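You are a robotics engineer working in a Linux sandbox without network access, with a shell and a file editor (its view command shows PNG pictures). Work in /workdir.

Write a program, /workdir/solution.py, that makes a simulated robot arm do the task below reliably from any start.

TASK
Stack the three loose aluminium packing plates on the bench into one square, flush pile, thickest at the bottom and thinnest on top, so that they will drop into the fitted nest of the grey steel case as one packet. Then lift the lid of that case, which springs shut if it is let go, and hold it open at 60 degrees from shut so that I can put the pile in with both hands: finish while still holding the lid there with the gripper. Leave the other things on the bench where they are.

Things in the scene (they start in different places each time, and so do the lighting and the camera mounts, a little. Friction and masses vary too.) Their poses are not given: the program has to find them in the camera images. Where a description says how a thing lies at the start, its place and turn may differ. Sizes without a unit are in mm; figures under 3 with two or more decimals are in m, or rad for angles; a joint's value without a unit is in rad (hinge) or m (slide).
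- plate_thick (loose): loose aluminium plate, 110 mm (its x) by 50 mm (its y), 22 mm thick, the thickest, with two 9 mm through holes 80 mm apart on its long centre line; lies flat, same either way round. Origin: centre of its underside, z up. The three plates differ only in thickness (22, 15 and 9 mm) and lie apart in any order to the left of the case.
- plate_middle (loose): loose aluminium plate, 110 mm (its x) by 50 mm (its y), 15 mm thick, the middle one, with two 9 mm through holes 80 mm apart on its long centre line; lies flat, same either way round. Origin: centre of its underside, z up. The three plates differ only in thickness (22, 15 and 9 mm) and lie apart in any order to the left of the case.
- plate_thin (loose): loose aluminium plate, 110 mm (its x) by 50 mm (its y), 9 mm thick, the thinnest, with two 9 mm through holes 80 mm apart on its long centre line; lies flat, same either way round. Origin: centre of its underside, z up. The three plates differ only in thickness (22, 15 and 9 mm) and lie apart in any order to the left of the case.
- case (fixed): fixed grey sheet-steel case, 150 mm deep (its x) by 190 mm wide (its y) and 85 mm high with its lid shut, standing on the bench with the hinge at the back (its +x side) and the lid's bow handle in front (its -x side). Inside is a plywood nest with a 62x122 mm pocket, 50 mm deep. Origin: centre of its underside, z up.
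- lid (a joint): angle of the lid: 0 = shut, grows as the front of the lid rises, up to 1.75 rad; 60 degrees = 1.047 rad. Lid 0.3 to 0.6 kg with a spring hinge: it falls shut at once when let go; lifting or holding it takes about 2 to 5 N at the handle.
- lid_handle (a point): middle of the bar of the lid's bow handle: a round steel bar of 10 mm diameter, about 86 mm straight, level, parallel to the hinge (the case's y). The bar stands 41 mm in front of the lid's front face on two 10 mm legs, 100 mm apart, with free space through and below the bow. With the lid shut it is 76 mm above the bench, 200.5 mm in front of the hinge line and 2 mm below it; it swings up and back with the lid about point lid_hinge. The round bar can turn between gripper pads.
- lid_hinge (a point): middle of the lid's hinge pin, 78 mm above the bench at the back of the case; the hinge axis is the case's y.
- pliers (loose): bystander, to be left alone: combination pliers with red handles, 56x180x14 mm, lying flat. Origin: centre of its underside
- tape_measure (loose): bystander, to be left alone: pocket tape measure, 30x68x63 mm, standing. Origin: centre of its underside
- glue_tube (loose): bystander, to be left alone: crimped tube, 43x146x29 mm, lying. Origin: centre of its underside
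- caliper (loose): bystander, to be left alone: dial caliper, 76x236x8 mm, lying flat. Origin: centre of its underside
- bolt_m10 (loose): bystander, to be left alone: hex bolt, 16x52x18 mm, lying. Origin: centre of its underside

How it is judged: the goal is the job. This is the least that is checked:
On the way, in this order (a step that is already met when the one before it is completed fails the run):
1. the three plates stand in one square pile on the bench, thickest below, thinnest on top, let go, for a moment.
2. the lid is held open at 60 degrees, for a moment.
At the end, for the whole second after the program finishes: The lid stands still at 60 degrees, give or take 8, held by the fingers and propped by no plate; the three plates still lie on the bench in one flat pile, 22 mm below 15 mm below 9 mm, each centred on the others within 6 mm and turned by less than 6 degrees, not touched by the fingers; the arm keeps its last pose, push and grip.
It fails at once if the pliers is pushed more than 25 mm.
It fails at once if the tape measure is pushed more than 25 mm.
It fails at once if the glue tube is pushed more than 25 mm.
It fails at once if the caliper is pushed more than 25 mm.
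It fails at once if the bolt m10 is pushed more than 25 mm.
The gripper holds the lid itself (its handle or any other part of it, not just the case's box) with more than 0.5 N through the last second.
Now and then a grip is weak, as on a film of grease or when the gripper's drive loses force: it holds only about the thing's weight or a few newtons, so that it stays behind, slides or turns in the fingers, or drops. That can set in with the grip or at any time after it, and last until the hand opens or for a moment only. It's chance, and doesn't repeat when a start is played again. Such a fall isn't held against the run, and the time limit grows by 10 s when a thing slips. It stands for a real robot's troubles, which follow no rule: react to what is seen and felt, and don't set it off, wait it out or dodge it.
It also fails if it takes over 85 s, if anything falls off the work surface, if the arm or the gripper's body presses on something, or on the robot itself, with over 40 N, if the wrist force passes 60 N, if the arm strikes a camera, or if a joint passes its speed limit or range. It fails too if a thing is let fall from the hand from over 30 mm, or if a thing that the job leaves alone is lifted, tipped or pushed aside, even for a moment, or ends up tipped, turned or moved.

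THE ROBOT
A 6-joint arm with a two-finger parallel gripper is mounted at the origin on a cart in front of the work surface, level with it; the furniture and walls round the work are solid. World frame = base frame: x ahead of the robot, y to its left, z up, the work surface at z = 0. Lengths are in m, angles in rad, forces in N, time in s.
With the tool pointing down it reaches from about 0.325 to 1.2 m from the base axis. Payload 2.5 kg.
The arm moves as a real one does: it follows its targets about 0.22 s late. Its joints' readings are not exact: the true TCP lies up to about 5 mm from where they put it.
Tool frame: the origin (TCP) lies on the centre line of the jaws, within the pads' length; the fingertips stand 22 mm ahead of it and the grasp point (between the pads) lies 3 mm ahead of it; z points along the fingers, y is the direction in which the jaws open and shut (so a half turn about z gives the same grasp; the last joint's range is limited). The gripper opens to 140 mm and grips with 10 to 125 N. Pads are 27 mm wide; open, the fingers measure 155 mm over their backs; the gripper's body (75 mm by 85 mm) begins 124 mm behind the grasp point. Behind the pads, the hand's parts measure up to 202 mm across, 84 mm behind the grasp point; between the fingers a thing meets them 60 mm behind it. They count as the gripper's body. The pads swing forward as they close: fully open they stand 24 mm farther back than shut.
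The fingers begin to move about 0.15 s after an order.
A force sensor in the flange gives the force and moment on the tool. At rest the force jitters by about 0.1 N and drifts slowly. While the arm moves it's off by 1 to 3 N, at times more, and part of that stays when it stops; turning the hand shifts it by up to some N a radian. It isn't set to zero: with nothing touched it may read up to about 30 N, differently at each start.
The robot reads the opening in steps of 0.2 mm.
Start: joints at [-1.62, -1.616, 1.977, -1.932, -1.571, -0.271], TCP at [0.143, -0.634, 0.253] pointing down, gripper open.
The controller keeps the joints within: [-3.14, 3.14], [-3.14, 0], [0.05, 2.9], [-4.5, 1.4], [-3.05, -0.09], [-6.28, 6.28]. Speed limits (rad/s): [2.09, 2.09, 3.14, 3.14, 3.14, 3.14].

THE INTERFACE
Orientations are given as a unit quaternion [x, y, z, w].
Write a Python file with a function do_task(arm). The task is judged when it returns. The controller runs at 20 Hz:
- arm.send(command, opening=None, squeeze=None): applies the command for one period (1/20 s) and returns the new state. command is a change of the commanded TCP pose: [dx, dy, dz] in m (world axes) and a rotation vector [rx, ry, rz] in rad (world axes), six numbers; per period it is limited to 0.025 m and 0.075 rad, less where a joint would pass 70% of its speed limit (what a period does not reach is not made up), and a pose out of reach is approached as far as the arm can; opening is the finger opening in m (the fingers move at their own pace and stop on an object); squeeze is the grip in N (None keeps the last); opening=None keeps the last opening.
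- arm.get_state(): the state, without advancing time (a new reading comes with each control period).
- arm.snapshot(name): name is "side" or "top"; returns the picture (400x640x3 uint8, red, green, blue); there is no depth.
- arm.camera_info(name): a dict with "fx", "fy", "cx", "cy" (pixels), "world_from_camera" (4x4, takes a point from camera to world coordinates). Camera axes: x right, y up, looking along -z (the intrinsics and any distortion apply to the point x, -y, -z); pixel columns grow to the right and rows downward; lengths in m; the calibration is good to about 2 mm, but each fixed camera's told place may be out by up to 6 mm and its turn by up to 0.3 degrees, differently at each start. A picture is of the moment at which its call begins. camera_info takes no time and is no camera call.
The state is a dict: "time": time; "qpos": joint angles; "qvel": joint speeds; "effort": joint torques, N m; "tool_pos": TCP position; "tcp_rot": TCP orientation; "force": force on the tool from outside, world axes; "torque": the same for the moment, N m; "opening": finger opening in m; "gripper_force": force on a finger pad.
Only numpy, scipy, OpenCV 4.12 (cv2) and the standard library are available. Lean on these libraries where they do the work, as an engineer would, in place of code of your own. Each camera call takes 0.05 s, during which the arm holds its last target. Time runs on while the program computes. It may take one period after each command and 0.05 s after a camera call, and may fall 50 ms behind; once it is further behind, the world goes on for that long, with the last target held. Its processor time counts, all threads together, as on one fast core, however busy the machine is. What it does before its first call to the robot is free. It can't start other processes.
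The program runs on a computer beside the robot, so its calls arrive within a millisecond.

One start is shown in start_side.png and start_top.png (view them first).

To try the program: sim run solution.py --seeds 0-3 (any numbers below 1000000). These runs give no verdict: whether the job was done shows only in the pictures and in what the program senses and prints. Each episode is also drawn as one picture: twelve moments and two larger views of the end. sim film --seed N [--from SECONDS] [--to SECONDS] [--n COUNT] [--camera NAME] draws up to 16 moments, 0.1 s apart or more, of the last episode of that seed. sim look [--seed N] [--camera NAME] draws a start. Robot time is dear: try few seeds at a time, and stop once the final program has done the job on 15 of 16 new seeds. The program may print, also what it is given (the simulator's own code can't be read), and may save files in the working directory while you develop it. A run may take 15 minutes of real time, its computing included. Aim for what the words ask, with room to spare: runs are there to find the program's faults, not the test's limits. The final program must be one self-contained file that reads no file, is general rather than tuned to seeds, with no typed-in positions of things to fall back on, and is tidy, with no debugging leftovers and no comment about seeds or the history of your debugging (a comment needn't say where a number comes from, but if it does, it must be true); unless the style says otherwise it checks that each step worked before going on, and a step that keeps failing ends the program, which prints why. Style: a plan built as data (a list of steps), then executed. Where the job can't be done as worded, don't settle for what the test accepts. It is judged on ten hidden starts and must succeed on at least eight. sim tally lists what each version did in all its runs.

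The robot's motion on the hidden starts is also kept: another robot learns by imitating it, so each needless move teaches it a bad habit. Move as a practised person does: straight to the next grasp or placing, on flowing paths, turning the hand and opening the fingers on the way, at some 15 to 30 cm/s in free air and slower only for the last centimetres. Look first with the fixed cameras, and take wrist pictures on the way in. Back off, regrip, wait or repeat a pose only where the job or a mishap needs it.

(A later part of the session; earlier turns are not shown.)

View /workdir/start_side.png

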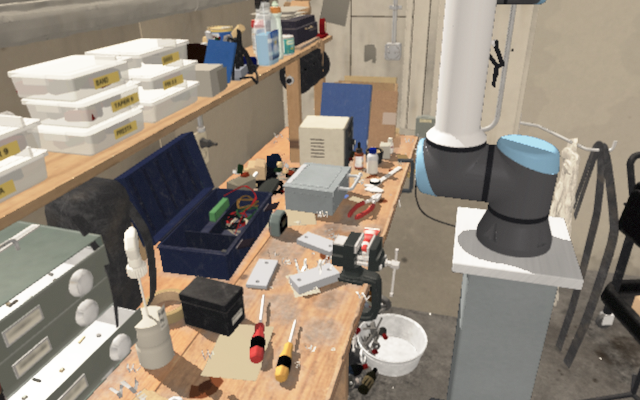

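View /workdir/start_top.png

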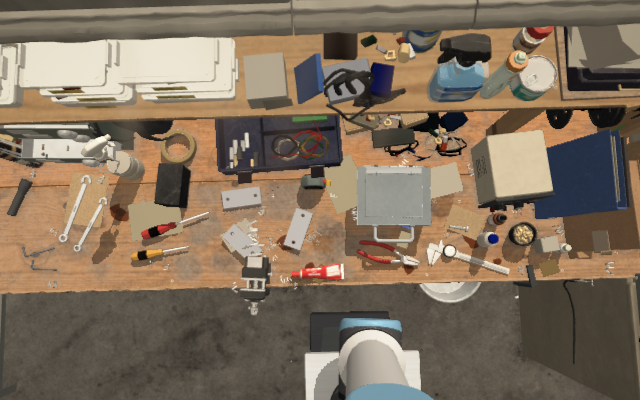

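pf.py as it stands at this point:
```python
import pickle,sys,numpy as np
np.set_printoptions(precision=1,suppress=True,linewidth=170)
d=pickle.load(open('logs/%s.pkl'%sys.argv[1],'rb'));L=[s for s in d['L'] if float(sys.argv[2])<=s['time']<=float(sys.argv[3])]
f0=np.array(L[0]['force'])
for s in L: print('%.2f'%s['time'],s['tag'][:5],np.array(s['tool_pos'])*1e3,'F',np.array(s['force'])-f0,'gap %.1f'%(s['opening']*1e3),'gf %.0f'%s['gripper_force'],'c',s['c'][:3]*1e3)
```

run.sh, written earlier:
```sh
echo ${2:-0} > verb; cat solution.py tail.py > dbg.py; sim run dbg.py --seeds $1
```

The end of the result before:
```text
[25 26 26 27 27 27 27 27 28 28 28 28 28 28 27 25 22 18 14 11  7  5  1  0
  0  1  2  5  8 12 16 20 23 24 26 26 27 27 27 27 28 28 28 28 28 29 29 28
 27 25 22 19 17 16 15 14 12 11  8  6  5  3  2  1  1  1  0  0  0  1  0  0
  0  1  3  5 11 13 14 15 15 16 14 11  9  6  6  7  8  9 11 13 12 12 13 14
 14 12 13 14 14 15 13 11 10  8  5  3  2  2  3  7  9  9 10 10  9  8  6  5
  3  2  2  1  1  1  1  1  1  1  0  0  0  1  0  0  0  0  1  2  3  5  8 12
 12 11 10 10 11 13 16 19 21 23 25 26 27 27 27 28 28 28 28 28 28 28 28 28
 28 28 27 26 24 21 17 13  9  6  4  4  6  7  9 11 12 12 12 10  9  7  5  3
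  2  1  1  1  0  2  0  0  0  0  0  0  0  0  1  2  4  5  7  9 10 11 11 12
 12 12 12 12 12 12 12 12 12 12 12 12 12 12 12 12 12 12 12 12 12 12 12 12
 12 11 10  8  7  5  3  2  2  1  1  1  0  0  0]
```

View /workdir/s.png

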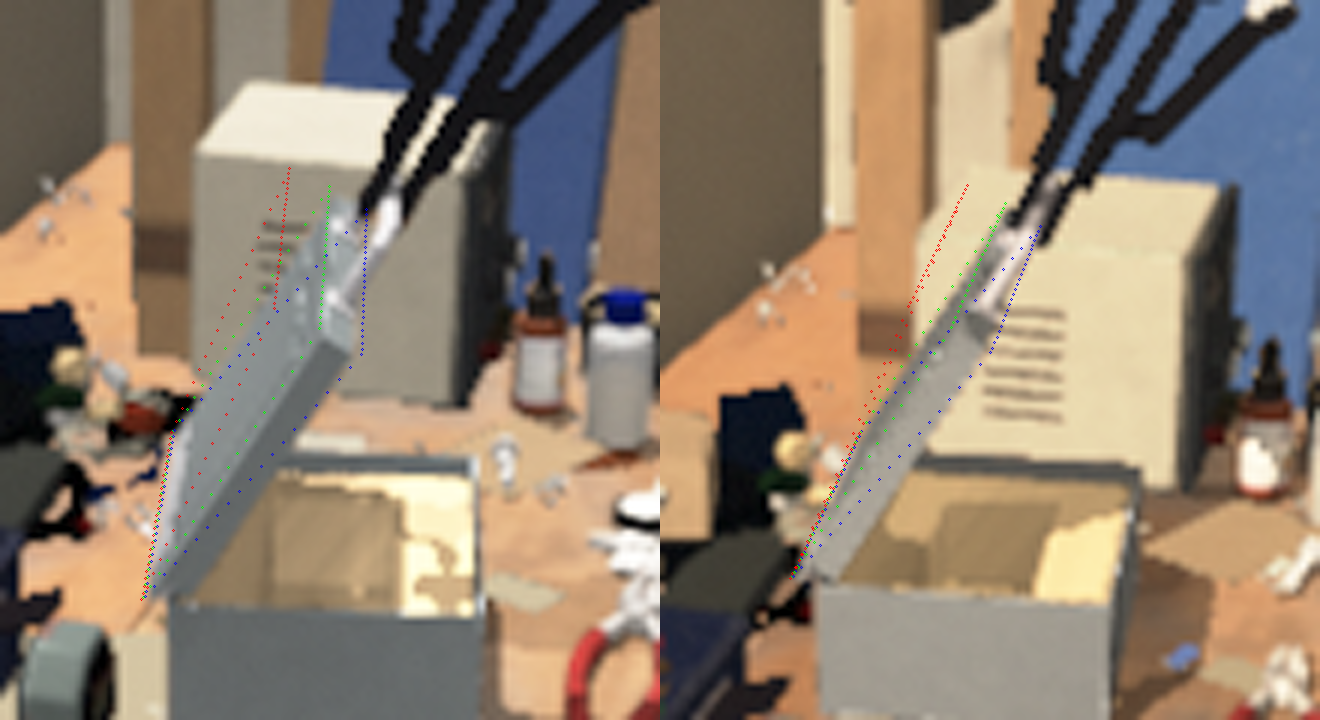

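```bash
cd /workdir && sim run solution.py --seeds 100-107
```

```text
seed 100: ran (32.35 s, 1.25 s of it while the program computed)
  peaks (forces smoothed over 0.04 s; joint_speed as a share of its limit): {'wrist_N': 16.11, 'joint_speed': 0.33}
  printed:
    lay_down(thin, middle): the thin plate was not felt to touch down
    The plates are stacked and the lid is held open.
seed 101: ran (23.1 s, 0.9 s of it while the program computed)
  peaks (forces smoothed over 0.04 s; joint_speed as a share of its limit): {'wrist_N': 17.99, 'joint_speed': 0.3}
  printed:
    The plates are stacked and the lid is held open.
seed 102: ran (31.97 s, 1.02 s of it while the program computed)
  peaks (forces smoothed over 0.04 s; joint_speed as a share of its limit): {'wrist_N': 13.07, 'joint_speed': 0.36}
  printed:
    pick_up(thin, middle): the middle plate is not flush on the pile
    The plates are stacked and the lid is held open.
seed 103: ran (22.67 s, 1.02 s of it while the program computed)
  peaks (forces smoothed over 0.04 s; joint_speed as a share of its limit): {'wrist_N': 17.46, 'joint_speed': 0.3}
  printed:
    The plates are stacked and the lid is held open.
seed 104: ran (31.18 s, 1.43 s of it while the program computed)
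  peaks (forces smoothed over 0.04 s; joint_speed as a share of its limit): {'wrist_N': 13.45, 'joint_speed': 0.54}
  printed:
    lay_down(thick, bench): the thick plate slipped from the fingers
    lay_down(thin, middle): the thin plate slipped from the fingers
    The plates are stacked and the lid is held open.
seed 105: ran (29.05 s, 0.8 s of it while the program computed)
  peaks (forces smoothed over 0.04 s; joint_speed as a share of its limit): {'wrist_N': 14.22, 'joint_speed': 0.47}
  printed:
    The plates are stacked and the lid is held open.
seed 106: ran (24.64 s, 0.79 s of it while the program computed)
  peaks (forces smoothed over 0.04 s; joint_speed as a share of its limit): {'wrist_N': 19.55, 'joint_speed': 0.43}
  printed:
    The plates are stacked and the lid is held open.
seed 107: ran (23.03 s, 0.78 s of it while the program computed)
  peaks (forces smoothed over 0.04 s; joint_speed as a share of its limit): {'wrist_N': 13.87, 'joint_speed': 0.29}
  printed:
    The plates are stacked and the lid is held open.
seed 100 drawn, picture: /workdir/pics/film_98_100.png
seed 101 drawn, picture: /workdir/pics/film_98_101.png
seed 102 drawn, picture: /workdir/pics/film_98_102.png
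seed 103 drawn, picture: /workdir/pics/film_98_103.png
seed 104 drawn, picture: /workdir/pics/film_98_104.png
seed 105 drawn, picture: /workdir/pics/film_98_105.png
seed 106 drawn, picture: /workdir/pics/film_98_106.png
seed 107 drawn, picture: /workdir/pics/film_98_107.png
8 run
```

```bash
cd /workdir && sim tally | tail -3; cat > endv.py <<'E'
import sys,cv2,numpy as np
o=[cv2.imread(f)[675:] for f in sys.argv[1:]]
o=[np.hstack([i[100:330,100:480],i[80:380,680:1060][35:265+0] if 0 else i[130:360,720:1100]]) for i in o]
cv2.imwrite('s.png',cv2.resize(np.vstack([np.hstack(o[i:i+2]) for i in range(0,len(o),2)]),None,fx=1.25,fy=1.25,interpolation=cv2.INTER_CUBIC))
E
python3 endv.py pics/film_98_10?.png; sim film --seed 100 --from 13 --to 24 --n 16 --camera side; sim film --seed 102 --from 7 --to 19 --n 16 --camera side
```

View /workdir/s.png

```text
version 13, dbg.py: 4 runs, on seeds 20,23,25-26; peak wrist force 38 N, highest fall 46 mm, largest shift of a thing to be left alone 1 mm
version 14, dbg.py: 2 runs, on seeds 23,28; peak wrist force 19 N, highest fall 46 mm, largest shift of a thing to be left alone 1 mm
version 15, solution.py as it stands: 8 runs, on seeds 100-107; peak wrist force 20 N, highest fall 0 mm, largest shift of a thing to be left alone 1 mm
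picture: /workdir/pics/part_1_100.png
picture: /workdir/pics/part_2_102.png
```

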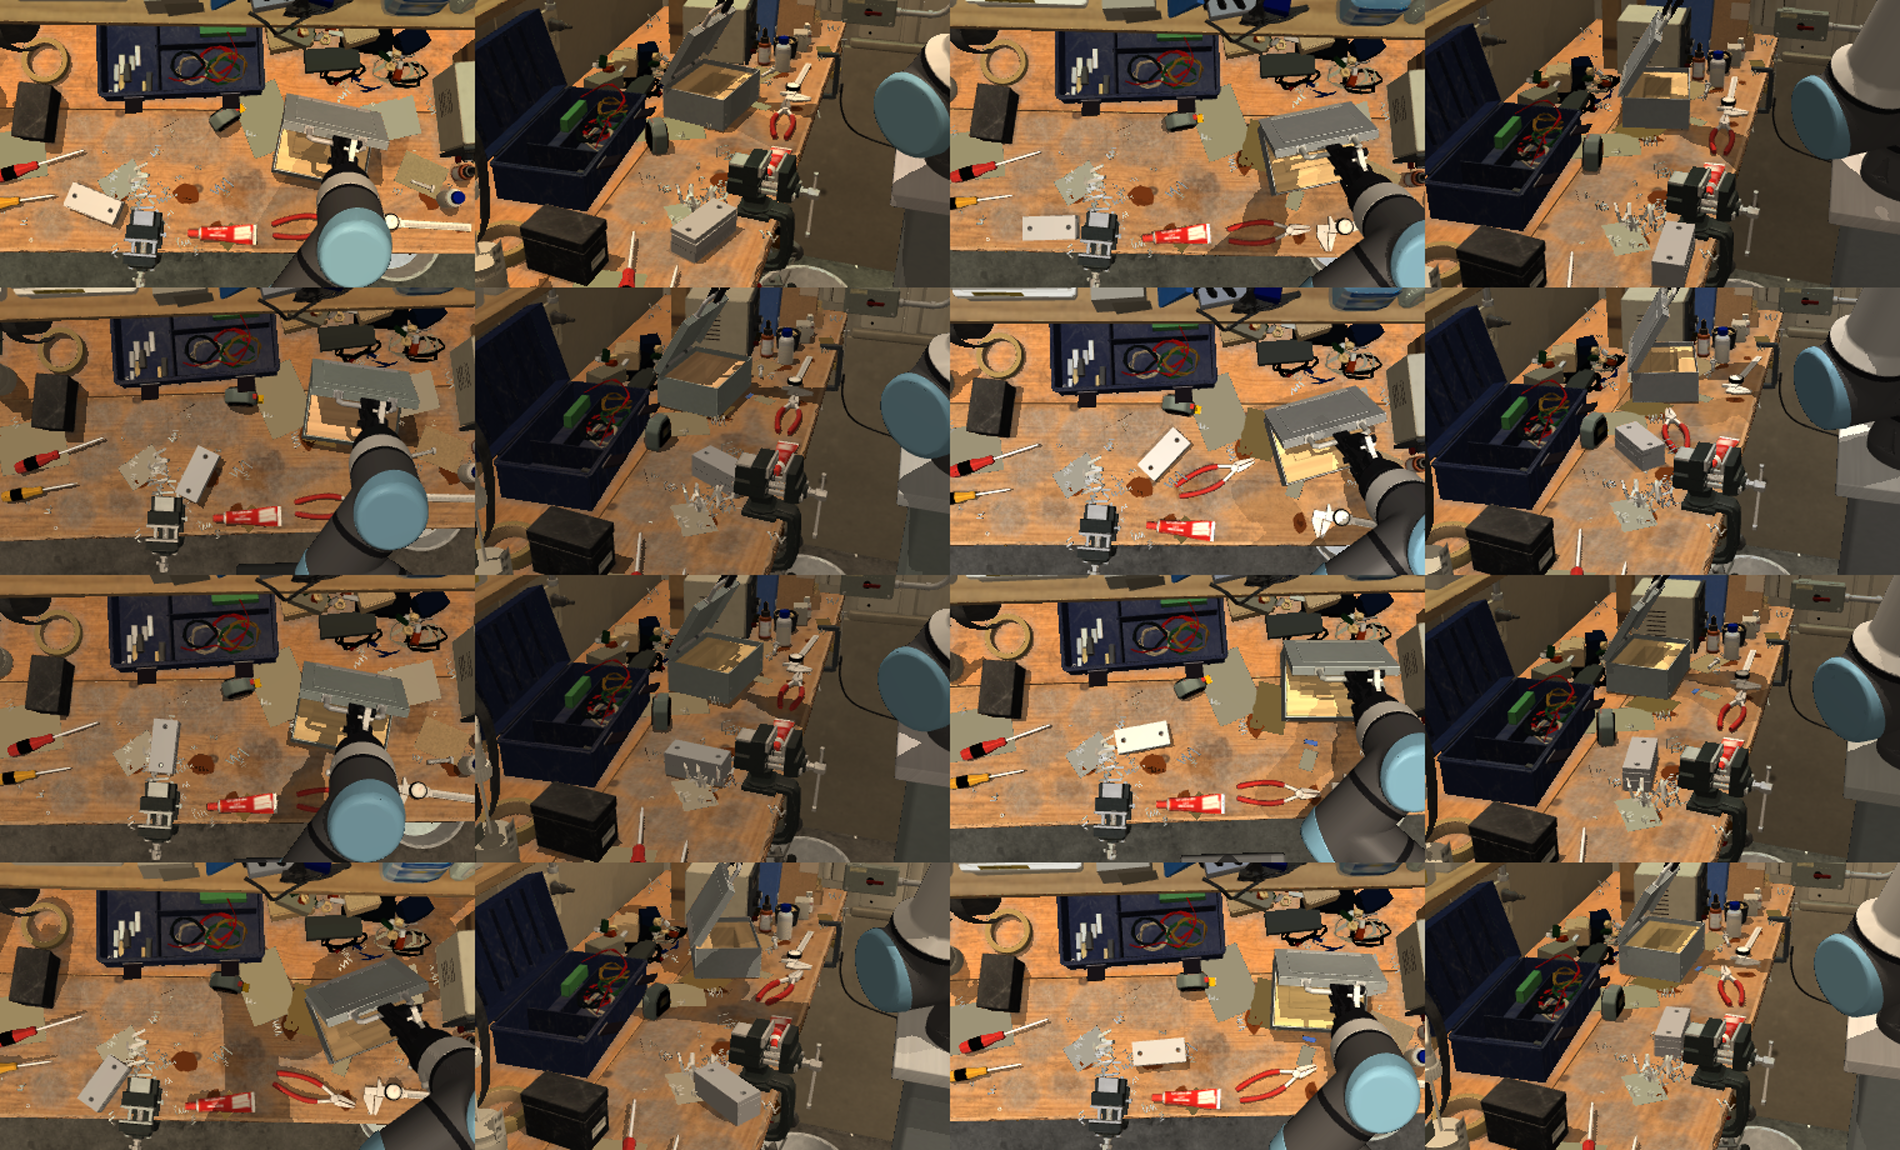

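View /workdir/pics/part_1_100.png

```bash
cd /workdir && sh run.sh 100,102 1
```

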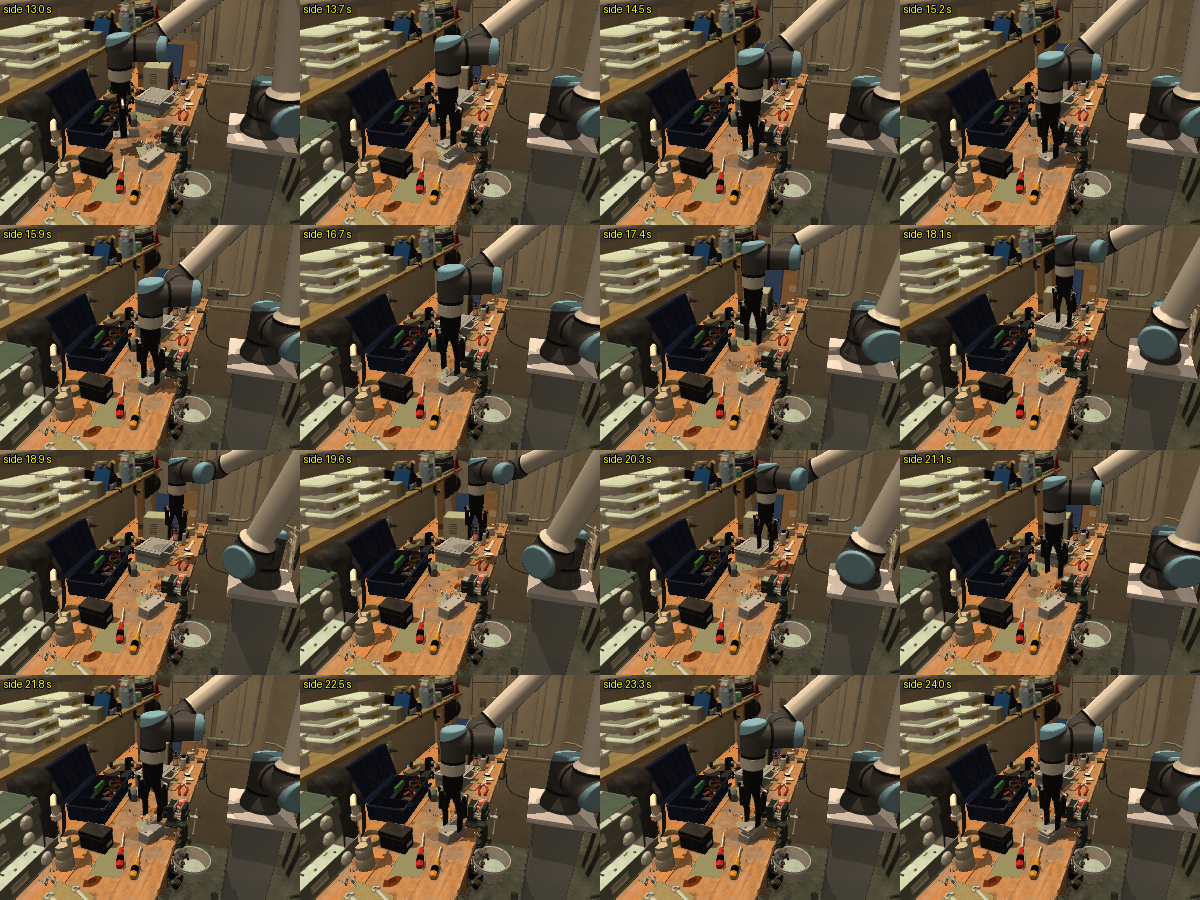

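```text
seed 100: ran (32.36 s, 1.26 s of it while the program computed)
  peaks (forces smoothed over 0.04 s; joint_speed as a share of its limit): {'wrist_N': 16.2, 'joint_speed': 0.34}
  printed:
          grasp shift -28 tip 5.0 opening 74
      0.7-  5.3 pick_up middle thick Fmax 8 gap 49.8
        [  3.9  -0.7 -28.9   0.9  -0.8] [2.5 1.9 2.9 1.2 0.6] sup 0.64 z 8
        [  4.3  -0.7 -28.7   0.9  -0.6] [2.4 1.8 2.9 1.1 0.7] sup 0.48 z 59
        [  7.   -0.1 -26.2   1.2   0.2] [2.  1.7 2.6 0.9 0.7] sup 0.47 z 83
        [  7.6   0.1 -25.6   1.1  -0.4] [1.3 1.5 2.  0.8 0.7] sup 0.47 z 80
      5.3-  8.5 lay_down middle thick Fmax 14 gap 60.0 off [7.6 0.1] err [ 0.  0. 22.]
          grasp shift 16 tip 3.0 opening 61
        [  5.3  -0.9 -28.4   1.1   0. ] [0.9 1.4 1.6 0.7 0.1] sup 0.00 z 79
        [  4.2  -1.6 -29.8   1.6  -0. ] [0.8 1.4 1.5 0.6 0.1] sup 0.07 z 79
      8.5- 10.1 pick_up thin middle Fmax 3 gap 61.5
    pick_up(thin, middle): the middle plate is not flush on the pile
        [  4.3  -1.7 -29.5   1.6  -0. ] [0.7 1.4 1.5 0.5 0.1] sup 0.04 z 132
        [  3.9  -1.7 -29.7   1.7  -0. ] [0.7 1.4 1.5 0.4 0.1] sup 0.05 z 132
     10.1- 13.1 recover Fmax 4 gap 61.5
          grasp shift 16 tip 3.0 opening 62
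     13.1- 17.5 pick_up thin middle Fmax 7 gap 49.3
          slide [ -0. -36.   0.]
        [ 4.  -0.2 17.1 -0.1  0.1] [1.2 0.9 1.5 0.6 0.3] sup 0.51 z 2
     17.5- 18.5 lay_down thin middle Fmax 7 gap 11.3 off [ 3.9 -1.7] err [  28.3 -133.8    0.8]
    lay_down(thin, middle): the thin plate slipped from the fingers
     18.5- 19.3 recover Fmax 2 gap 60.0
          grasp shift 32 tip 3.0 opening 68
     19.3- 21.8 pick_up thin middle Fmax 7 gap 49.4
        [  3.9  -1.5 -32.2  -0.1  -0.3] [1.2 1.1 1.5 1.1 0.7] sup 0.73 z 4
        [  4.   -1.1 -32.3  -0.4  -0.8] [1.3 1.  1.4 1.  0.7] sup 0.62 z 43
        [  4.7  -1.  -32.1  -0.7   0.2] [1.2 1.  1.4 0.9 0.7] sup 0.57 z 79
        [  5.5  -0.9 -31.5  -0.9   0. ] [1.  1.  1.3 0.7 0.6] sup 0.51 z 86
        [  4.6  -1.4 -32.4  -0.4  -0.6] [0.7 1.  1.2 0.6 0.6] sup 0.45 z 86
        [  4.5  -1.8 -32.2  -0.2  -0.3] [0.6 1.  1.1 0.5 0.6] sup 0.45 z 76
     21.8- 25.3 lay_down thin middle Fmax 14 gap 60.0 off [ 4.5 -1.8] err [ 0.6  1.4 37. ]
        [  4.3  -2.  -31.9  -0.2   0. ] [0.6 1.  1.1 0.5 0.1] sup 0.05 z 110
        [  4.   -2.  -32.1   0.1  -0. ] [0.5 1.  1.1 0.4 0.1] sup 0.05 z 110
     25.3- 27.8 reach_handle Fmax 4 gap 34.0
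     27.8- 28.3 grip_handle Fmax 4 gap 9.2
     28.3- 31.0 raise_lid Fmax 17 gap 8.6
    The plates are stacked and the lid is held open.
    final thin vs thick [-0.1  1.6 37. ] 0.84; final thin vs thick [ 0.5  2.4 37. ] 0.76; middle [ 1.2  2.8 22. ] q3max 2.51
    log 563_88
seed 102: ran (27.57 s, 0.77 s of it while the program computed)
  peaks (forces smoothed over 0.04 s; joint_speed as a share of its limit): {'wrist_N': 11.93, 'joint_speed': 0.37}
  printed:
      0.9-  5.8 pick_up thick bench Fmax 7 gap 49.6
          slide [ 33.9 -33.9   0. ]
        [ 4.6  2.1 -1.7 -0.  -0. ] [2.5 1.5 3.  0.5 0.2] sup 0.39 z 3
      5.8-  7.0 lay_down thick bench Fmax 7 gap 24.3 off [3.5 0. ] err [0. 0. 0.]
    lay_down(thick, bench): the thick plate slipped from the fingers
      7.0-  7.7 recover Fmax 2 gap 60.0
          grasp shift -20 tip 5.0 opening 74
      7.7- 10.4 pick_up middle thick Fmax 6 gap 49.4
        [ 5.6 -1.2 20.9  0.3 -0.1] [1.6 2.4 2.9 0.7 0.4] sup 0.63 z 5
        [ 5.5 -1.5 21.3  0.2 -0.4] [1.6 2.3 2.8 0.7 0.5] sup 0.62 z 44
        [ 5.5 -1.9 21.8  0.3 -0.3] [1.4 1.7 2.1 0.7 0.6] sup 0.55 z 78
        [ 5.2 -2.1 21.9  0.2 -0.3] [1.2 1.3 1.6 0.6 0.7] sup 0.49 z 84
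        [ 5.5 -1.8 21.6  0.2 -0.3] [1.  0.9 1.2 0.6 0.7] sup 0.52 z 85
        [ 5.6 -1.6 21.3  0.   0. ] [0.9 0.7 1.  0.6 0.6] sup 0.39 z 80
     10.4- 14.0 lay_down middle thick Fmax 11 gap 60.0 off [ 5.6 -1.6] err [-0. -0. 22.]
        [ 5.8 -1.2 20.7  0.1  0. ] [0.7 0.5 0.8 0.5 0.1] sup 0.02 z 80
     14.0- 16.6 pick_up thin middle Fmax 9 gap 49.3
        [ 6.3 -1.3 -0.3 -0.2  0. ] [0.7 1.1 1.4 0.5 0.2] sup 0.47 z 5
        [ 6.1 -1.4 -0.1 -0.2  0. ] [0.6 1.1 1.3 0.5 0.2] sup 0.53 z 44
        [ 6.  -1.5 -0.2 -0.1 -0. ] [0.5 1.1 1.2 0.5 0.3] sup 0.49 z 79
        [ 6.  -1.6 -0.2 -0.2 -0.1] [0.4 0.9 1.  0.4 0.3] sup 0.78 z 86
        [ 6.  -1.5 -0.1 -0.2 -0.2] [0.4 0.7 0.9 0.4 0.3] sup 0.62 z 86
        [ 6.  -1.6 -0.2 -0.2 -0.2] [0.5 0.6 0.8 0.4 0.3] sup 0.65 z 83
     16.6- 20.1 lay_down thin middle Fmax 12 gap 60.0 off [ 6.  -1.6] err [-1.   0.4 37. ]
        [ 6.  -1.7 -0.1 -0.2 -0. ] [0.6 0.5 0.7 0.4 0.1] sup 0.14 z 110
        [ 6.1 -1.6  0.1 -0.2 -0. ] [0.6 0.5 0.8 0.3 0.1] sup 0.08 z 110
     20.1- 23.0 reach_handle Fmax 3 gap 34.0
     23.0- 23.5 grip_handle Fmax 6 gap 9.4
     23.5- 26.2 raise_lid Fmax 12 gap 8.6
    The plates are stacked and the lid is held open.
    final thin vs thick [-0.5  0.5 37. ] 0.93; final thin vs thick [-0.   0.8 37. ] 0.72; middle [-2.1  0.7 22. ] q3max 2.46
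    log 598_110
seed 100 drawn, picture: /workdir/pics/film_100_100.png
seed 102 drawn, picture: /workdir/pics/film_100_102.png
2 run
```

```bash
cd /workdir && python3 pf.py 598_110 5.6 7.0; echo; python3 pf.py 563_88 17.3 18.5; cat gv.py; python3 gv.py 563_88
```

View /workdir/s.png

```text
5.62 pick_ [431.4 255.3  27.6] F [0. 0. 0.] gap 51.7 gf 0 c [0. 0. 0.]
5.67 pick_ [431.6 255.4  27.6] F [-1.1 -0.1  5.1] gap 49.6 gf 10 c [0. 0. 0.]
5.72 pick_ [431.7 255.4  27.6] F [-1.  -0.3  6.4] gap 49.6 gf 10 c [0. 0. 0.]
5.77 pick_ [431.7 255.4  27.6] F [-1.3 -0.4  6.5] gap 49.6 gf 10 c [0. 0. 0.]
5.82 lay_d [431.9 255.5  27.7] F [0.8 0.5 3.3] gap 48.5 gf 30 c [ 0. -0.  0.]
5.87 lay_d [431.9 255.5  27.6] F [0.8 0.8 3.7] gap 48.5 gf 30 c [ 0.3 -0.3  0. ]
5.92 lay_d [431.8 255.4  27.5] F [0.9 0.4 1.6] gap 49.1 gf 17 c [ 0.8 -0.8  0. ]
5.97 lay_d [431.8 255.3  27.5] F [0.1 0.7 1.4] gap 49.3 gf 15 c [ 1.4 -1.4  0. ]
6.02 lay_d [432.  255.   27.4] F [-1.1  0.9  1.1] gap 49.3 gf 14 c [ 2.1 -2.1  0. ]
6.07 lay_d [432.6 254.3  27.4] F [-0.8  1.5  0.3] gap 49.3 gf 14 c [ 2.7 -2.7  0. ]
6.12 lay_d [433.6 253.3  27.4] F [-0.7  0.8  0.4] gap 49.3 gf 14 c [ 3.2 -3.2  0. ]
6.17 lay_d [435.1 251.8  27.4] F [-1.4  0.6  0.6] gap 49.3 gf 14 c [ 3.5 -3.5  0.1]
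6.22 lay_d [437.1 249.8  27.4] F [-1.2  1.5 -0. ] gap 49.3 gf 14 c [ 3.5 -3.5  0.1]
6.27 lay_d [439.5 247.3  27.4] F [-1.2  1.2 -1.2] gap 49.3 gf 14 c [ 3.5 -3.5  0.1]
6.32 lay_d [442.3 244.5  27.4] F [-1.3  0.7 -2. ] gap 49.3 gf 14 c [ 3.4 -3.4  0.1]
6.37 lay_d [445.4 241.5  27.4] F [-0.5  0.7 -1.8] gap 49.3 gf 14 c [ 3.1 -3.1  0. ]
6.42 lay_d [448.5 238.3  27.5] F [ 0.1  0.5 -2.1] gap 49.3 gf 14 c [ 2.5 -2.5  0. ]
6.47 lay_d [451.7 235.2  27.5] F [-0.6 -0.5 -2.5] gap 49.3 gf 14 c [ 1.8 -1.8  0. ]
6.52 lay_d [454.7 232.2  27.6] F [ 0.4 -0.7 -1.5] gap 49.3 gf 14 c [ 1.2 -1.2  0. ]
6.57 lay_d [457.4 229.5  27.6] F [ 0.4 -0.2 -1.6] gap 49.3 gf 14 c [ 0.6 -0.6  0.6]
6.62 lay_d [459.7 227.2  27.7] F [ 0.6  0.5 -1.4] gap 49.3 gf 14 c [ 0.2 -0.2  2.3]
6.67 lay_d [461.4 225.4  27.9] F [ 0.2  0.9 -2.3] gap 49.3 gf 14 c [ 0.  -0.   4.3]
6.72 lay_d [462.7 224.1  28.7] F [-0.   0.2 -1.4] gap 49.3 gf 14 c [0.  0.  5.7]
6.77 lay_d [463.5 223.1  30.4] F [-0.1  1.  -1.9] gap 49.3 gf 13 c [ 0.   0.  10.6]
6.87 lay_d [464.5 222.1  37.7] F [ 0.1 -0.2 -0.7] gap 49.3 gf 10 c [ 0.  -0.1  2.8]
6.92 lay_d [465.  221.9  42. ] F [-0.7  0.4  0.1] gap 44.4 gf 0 c [ 0.  -0.5  1. ]
6.97 lay_d [465.3 221.7  45.7] F [-0.1  0.6  0.5] gap 24.3 gf 0 c [-0.5  1.   1.9]

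17.31 pick_ [584.3 407.1  23.4] F [0. 0. 0.] gap 51.7 gf 0 c [0. 0. 0.]
17.36 pick_ [584.5 407.2  23.4] F [ 0.3 -6.   4.9] gap 49.3 gf 11 c [0. 0. 0.]
17.41 pick_ [584.6 407.2  23.4] F [ 0.2 -6.   5.1] gap 49.3 gf 11 c [0. 0. 0.]
17.46 pick_ [584.6 407.2  23.4] F [ 0.1 -6.   5.6] gap 49.3 gf 11 c [0. 0. 0.]
17.51 lay_d [584.8 407.3  23.5] F [ 1.5 -5.2  2.8] gap 47.9 gf 30 c [ 0.  -0.1  0. ]
17.56 lay_d [584.7 407.3  23.4] F [ 1.9 -4.9  2.6] gap 47.9 gf 30 c [ 0.  -0.5  0. ]
17.61 lay_d [584.5 407.1  23.2] F [ 1.3 -5.3 -0.6] gap 49.3 gf 10 c [ 0.  -1.2  0. ]
17.66 lay_d [584.5 406.9  23.1] F [ 1.8 -5.2 -0.1] gap 49.4 gf 8 c [ 0.  -2.1  0. ]
17.71 lay_d [584.4 406.5  23.1] F [ 1.5 -5.2  0.6] gap 49.4 gf 8 c [ 0. -3.  0.]
17.76 lay_d [584.4 405.6  23.1] F [ 1.4 -4.3  0.5] gap 49.4 gf 8 c [ 0.  -3.9  0.1]
17.81 lay_d [584.4 404.1  23.1] F [ 1.9 -4.1  0. ] gap 49.4 gf 8 c [ 0.  -4.5  0.1]
17.86 lay_d [584.4 401.9  23.1] F [ 1.6 -4.8 -0.6] gap 49.4 gf 8 c [ 0.  -4.7  0.1]
17.91 lay_d [584.4 399.   23.1] F [ 1.3 -4.2 -1. ] gap 49.4 gf 8 c [ 0.  -4.6  0.1]
17.96 lay_d [584.3 395.6  23.1] F [ 1.3 -4.7 -1. ] gap 49.4 gf 8 c [ 0.  -4.   0.1]
18.01 lay_d [584.3 391.8  23.1] F [ 0.5 -4.  -1.2] gap 49.4 gf 8 c [ 0.  -3.2  0. ]
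18.06 lay_d [584.3 387.9  23.2] F [ 1.  -3.9 -0.9] gap 49.4 gf 8 c [ 0.  -2.3  0. ]
18.11 lay_d [584.3 384.1  23.2] F [ 1.4 -5.  -1.2] gap 49.4 gf 8 c [ 0.  -1.3  0.1]
18.16 lay_d [584.3 380.7  23.3] F [ 2.  -5.1 -2. ] gap 49.4 gf 8 c [ 0.  -0.6  0.6]
18.21 lay_d [584.3 377.9  23.3] F [ 1.4 -5.4 -2.1] gap 49.4 gf 8 c [ 0.  -0.1  1.7]
18.26 lay_d [584.3 375.7  23.6] F [ 1.5 -5.7 -2. ] gap 49.4 gf 8 c [ 0.  -0.   3.3]
18.31 lay_d [584.2 374.1  24.2] F [ 1.2 -6.  -2.7] gap 49.4 gf 7 c [0. 0. 5.]
18.36 lay_d [584.2 373.   25.6] F [ 1.4 -5.9 -2.3] gap 49.4 gf 7 c [ 0.   0.  14.7]
18.46 lay_d [584.1 371.8  33. ] F [-0.3 -6.4 -2.7] gap 31.6 gf 0 c [ 0.  -0.   8.8]
import pickle,sys,cv2,numpy as np
from solution import Camera
o=[]
for n in sys.argv[1:]:
  d=pickle.load(open('logs/%s.pkl'%n,'rb'));cam=Camera(**d['cams']['side'])
  for i,P,e in d['G']:
    uv=cam.project(P);c=np.rint(uv.mean(0)).astype(int)-[45,35]
    im=cv2.resize(d['P'][i][2][c[1]:c[1]+70,c[0]:c[0]+90,::-1],None,fx=4,fy=4,interpolation=cv2.INTER_CUBIC)
    for p in uv: cv2.circle(im,tuple(((p-c+.5)*4).astype(int).tolist()),0,(0,0,255),1)
    o.append(im)
o+=[o[0]*0]*(-len(o)%5)
cv2.imwrite('s.png',np.vstack([np.hstack(o[i:i+5]) for i in range(0,len(o),5)]))
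```

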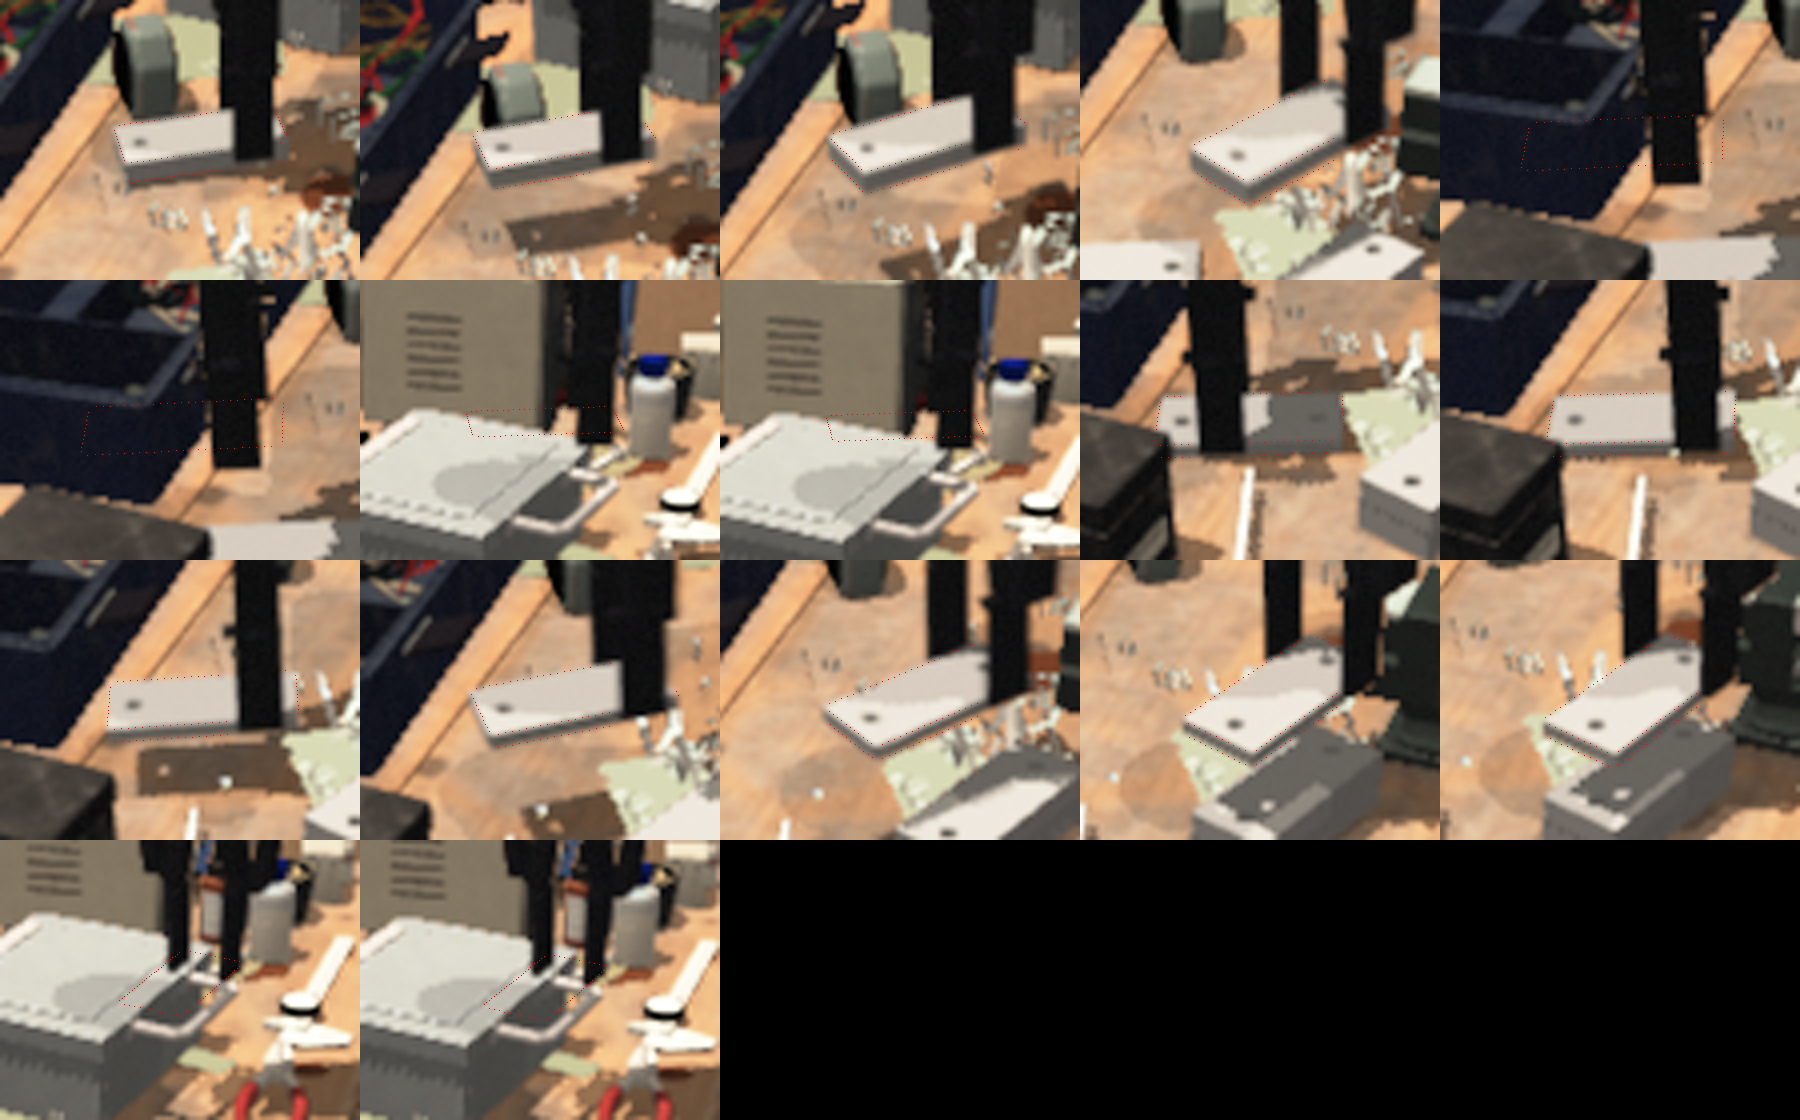

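```bash
cd /workdir && python3 - <<'E'
import pickle,glob,os,time,numpy as np,itertools
for f in sorted(glob.glob('logs/*.pkl'),key=os.path.getmtime):
    L=pickle.load(open(f,'rb'))['L'];o=[]
    for tag,g in itertools.groupby(L,lambda s:s['tag']):
        g=list(g)
        if tag=='lay_down':
            h=[s['gripper_force'] for s in g if .046<s['opening']<.0505][1:-1]
            o.append('P%.0f%s'%(min(h),'' if min(h)>22 else '!@%d'%np.argmax(np.array(h)<22)) if h else 'P?')
        if tag=='raise_lid': o.append('L%.0f'%min(s['gripper_force'] for s in g[2:]))
    print(time.strftime('%H:%M',time.localtime(os.path.getmtime(f))),f,*o)
E
```

```text
06:50 logs/591_128.pkl L21
06:50 logs/579_124.pkl L20
06:50 logs/588_136.pkl L22
06:51 logs/598_102.pkl L19
06:53 logs/605_166.pkl L22
06:54 logs/582_161.pkl L19
06:55 logs/615_157.pkl L22
06:55 logs/587_100.pkl L20
07:08 logs/599_117.pkl P30 P30 L20
07:08 logs/568_204.pkl P30 P29 L21
07:08 logs/558_153.pkl P30 P29 L21
07:08 logs/556_143.pkl P29 P29 L20
07:11 logs/575_130.pkl P31 P30 L21
07:11 logs/612_155.pkl P31 P30 L22
07:12 logs/604_150.pkl P30 P30 L22
07:12 logs/538_131.pkl P30 P30 L21
07:12 logs/554_114.pkl P30 P30 L22
07:13 logs/551_116.pkl P30 P30 L20
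07:21 logs/625_92.pkl P29 P29 L19
07:34 logs/584_80.pkl P30 P30 P30 L22
07:37 logs/538_107.pkl P30 P30 L0 L22
07:37 logs/588_176.pkl P30 P29 P3!@1 L19
07:37 logs/561_129.pkl P30 P12!@2 P29 L20
07:39 logs/532_10.pkl P30 P30 P29 L0 L19
07:39 logs/599_112.pkl P30 P29 P30 L22
07:44 logs/598_110.pkl P13!@1 P30 P30 L20
07:45 logs/563_88.pkl P29 P7!@1 P30 L19
```

```bash
cd /workdir && sim run solution.py --seeds 108-115 | tee r2.txt; python3 endv.py $(grep -o '/workdir/pics/film[^ ]*png' r2.txt); sim tally | tail -3
```

View /workdir/s.png

```text
seed 108: ran (23.91 s, 0.91 s of it while the program computed)
  peaks (forces smoothed over 0.04 s; joint_speed as a share of its limit): {'wrist_N': 22.26, 'joint_speed': 0.39}
  printed:
    The plates are stacked and the lid is held open.
seed 109: ran (21.59 s, 0.64 s of it while the program computed)
  peaks (forces smoothed over 0.04 s; joint_speed as a share of its limit): {'wrist_N': 18.81, 'joint_speed': 0.49}
  printed:
    The plates are stacked and the lid is held open.
seed 110: ran (23.93 s, 0.63 s of it while the program computed)
  peaks (forces smoothed over 0.04 s; joint_speed as a share of its limit): {'wrist_N': 20.21, 'joint_speed': 0.53}
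  printed:
    lay_down(middle, thick): the middle plate slipped from the fingers
    The plates are stacked and the lid is held open.
seed 111: ran (22.65 s, 0.6 s of it while the program computed)
  peaks (forces smoothed over 0.04 s; joint_speed as a share of its limit): {'wrist_N': 19.87, 'joint_speed': 0.3}
  printed:
    The plates are stacked and the lid is held open.
seed 112: ran (21.91 s, 0.81 s of it while the program computed)
  peaks (forces smoothed over 0.04 s; joint_speed as a share of its limit): {'wrist_N': 14.36, 'joint_speed': 0.42}
  printed:
    The plates are stacked and the lid is held open.
seed 113: ran (27.97 s, 0.82 s of it while the program computed)
  peaks (forces smoothed over 0.04 s; joint_speed as a share of its limit): {'wrist_N': 12.66, 'joint_speed': 0.3}
  printed:
    The plates are stacked and the lid is held open.
seed 114: ran (21.14 s, 0.79 s of it while the program computed)
  peaks (forces smoothed over 0.04 s; joint_speed as a share of its limit): {'wrist_N': 19.88, 'joint_speed': 0.47}
  printed:
    The plates are stacked and the lid is held open.
seed 115: ran (21.62 s, 0.82 s of it while the program computed)
  peaks (forces smoothed over 0.04 s; joint_speed as a share of its limit): {'wrist_N': 19.8, 'joint_speed': 0.51}
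  printed:
    The plates are stacked and the lid is held open.
seed 108 drawn, picture: /workdir/pics/film_108_108.png
seed 109 drawn, picture: /workdir/pics/film_108_109.png
seed 110 drawn, picture: /workdir/pics/film_108_110.png
seed 111 drawn, picture: /workdir/pics/film_108_111.png
seed 112 drawn, picture: /workdir/pics/film_108_112.png
seed 113 drawn, picture: /workdir/pics/film_108_113.png
seed 114 drawn, picture: /workdir/pics/film_108_114.png
seed 115 drawn, picture: /workdir/pics/film_108_115.png
8 run
version 14, dbg.py: 2 runs, on seeds 23,28; peak wrist force 19 N, highest fall 46 mm, largest shift of a thing to be left alone 1 mm
version 15, solution.py as it stands: 16 runs, on seeds 100-115; peak wrist force 22 N, highest fall 0 mm, largest shift of a thing to be left alone 1 mm
version 16, dbg.py: 2 runs, on seeds 100,102; peak wrist force 16 N, highest fall 0 mm, largest shift of a thing to be left alone 0 mm
```

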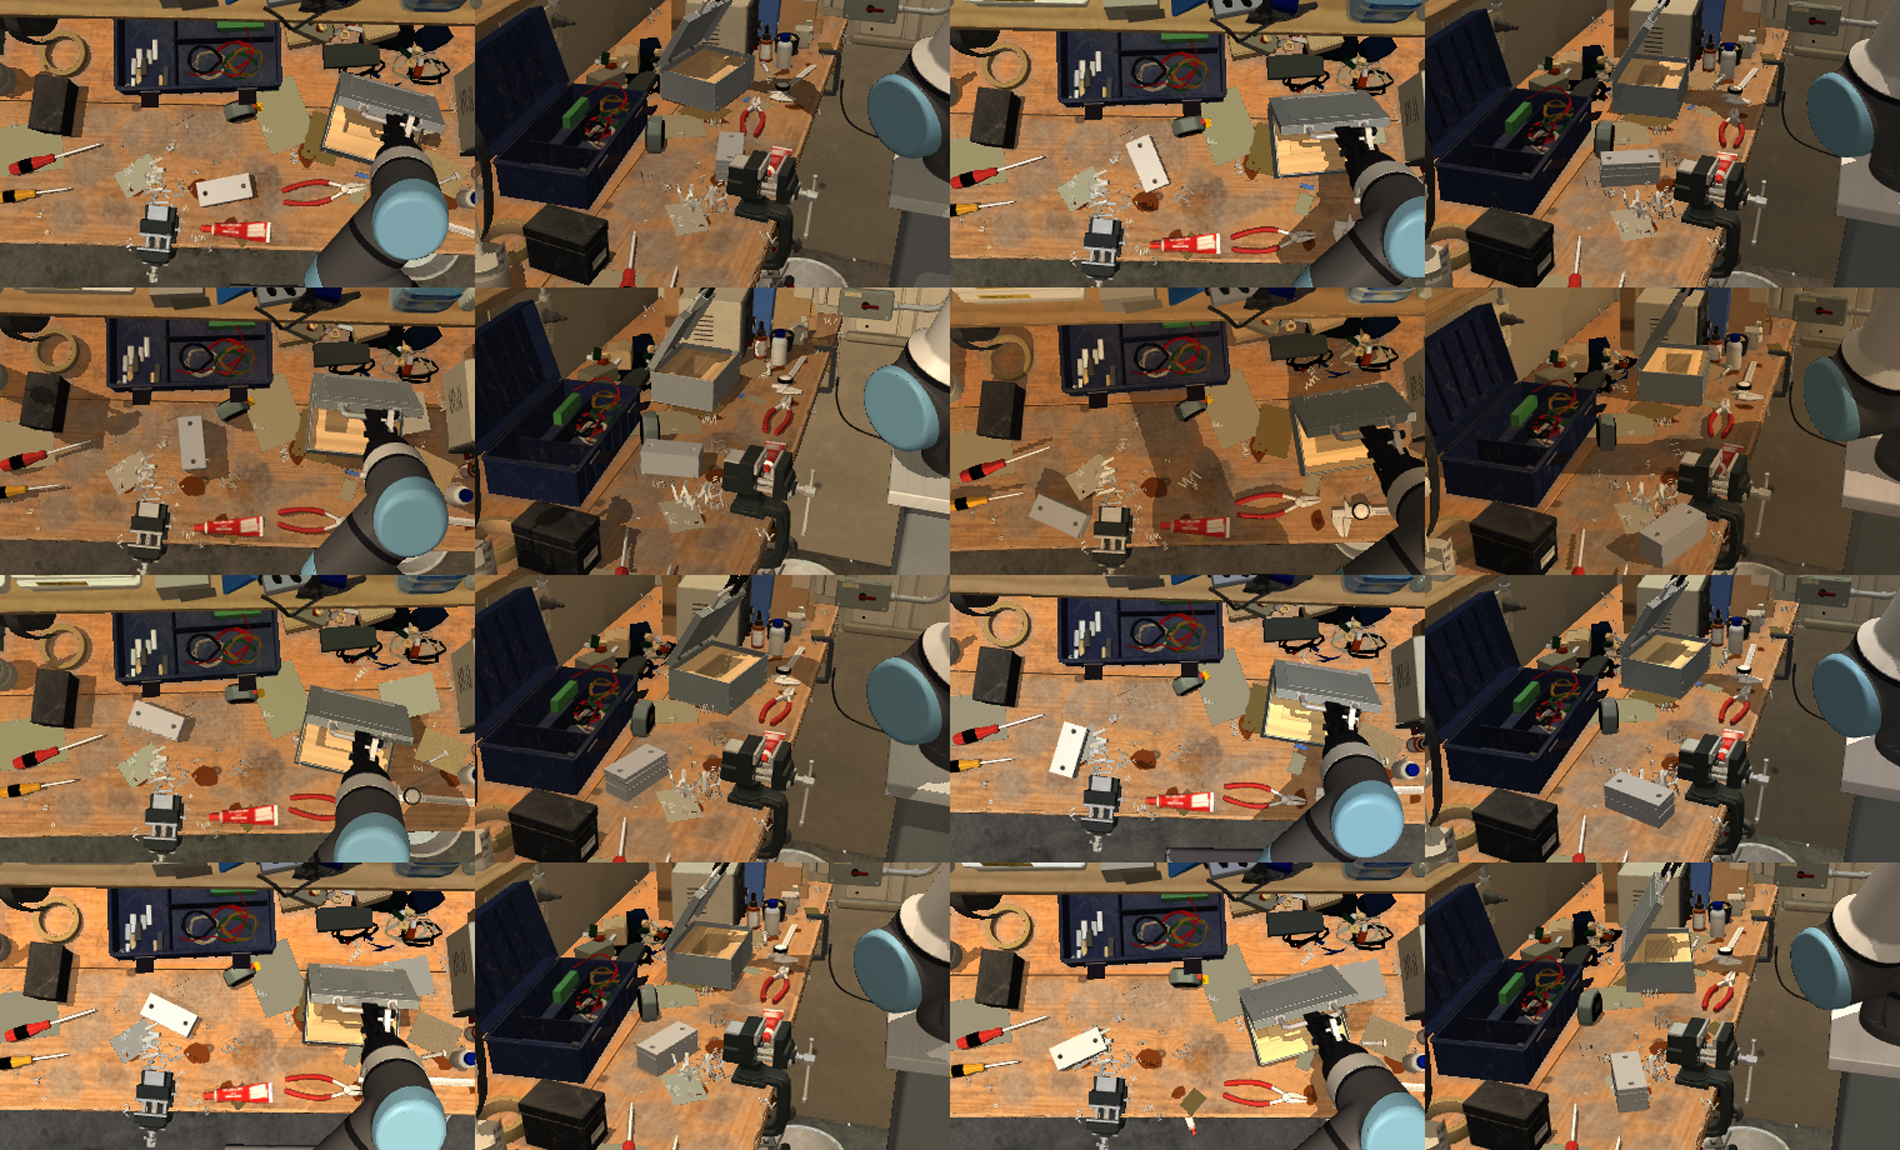

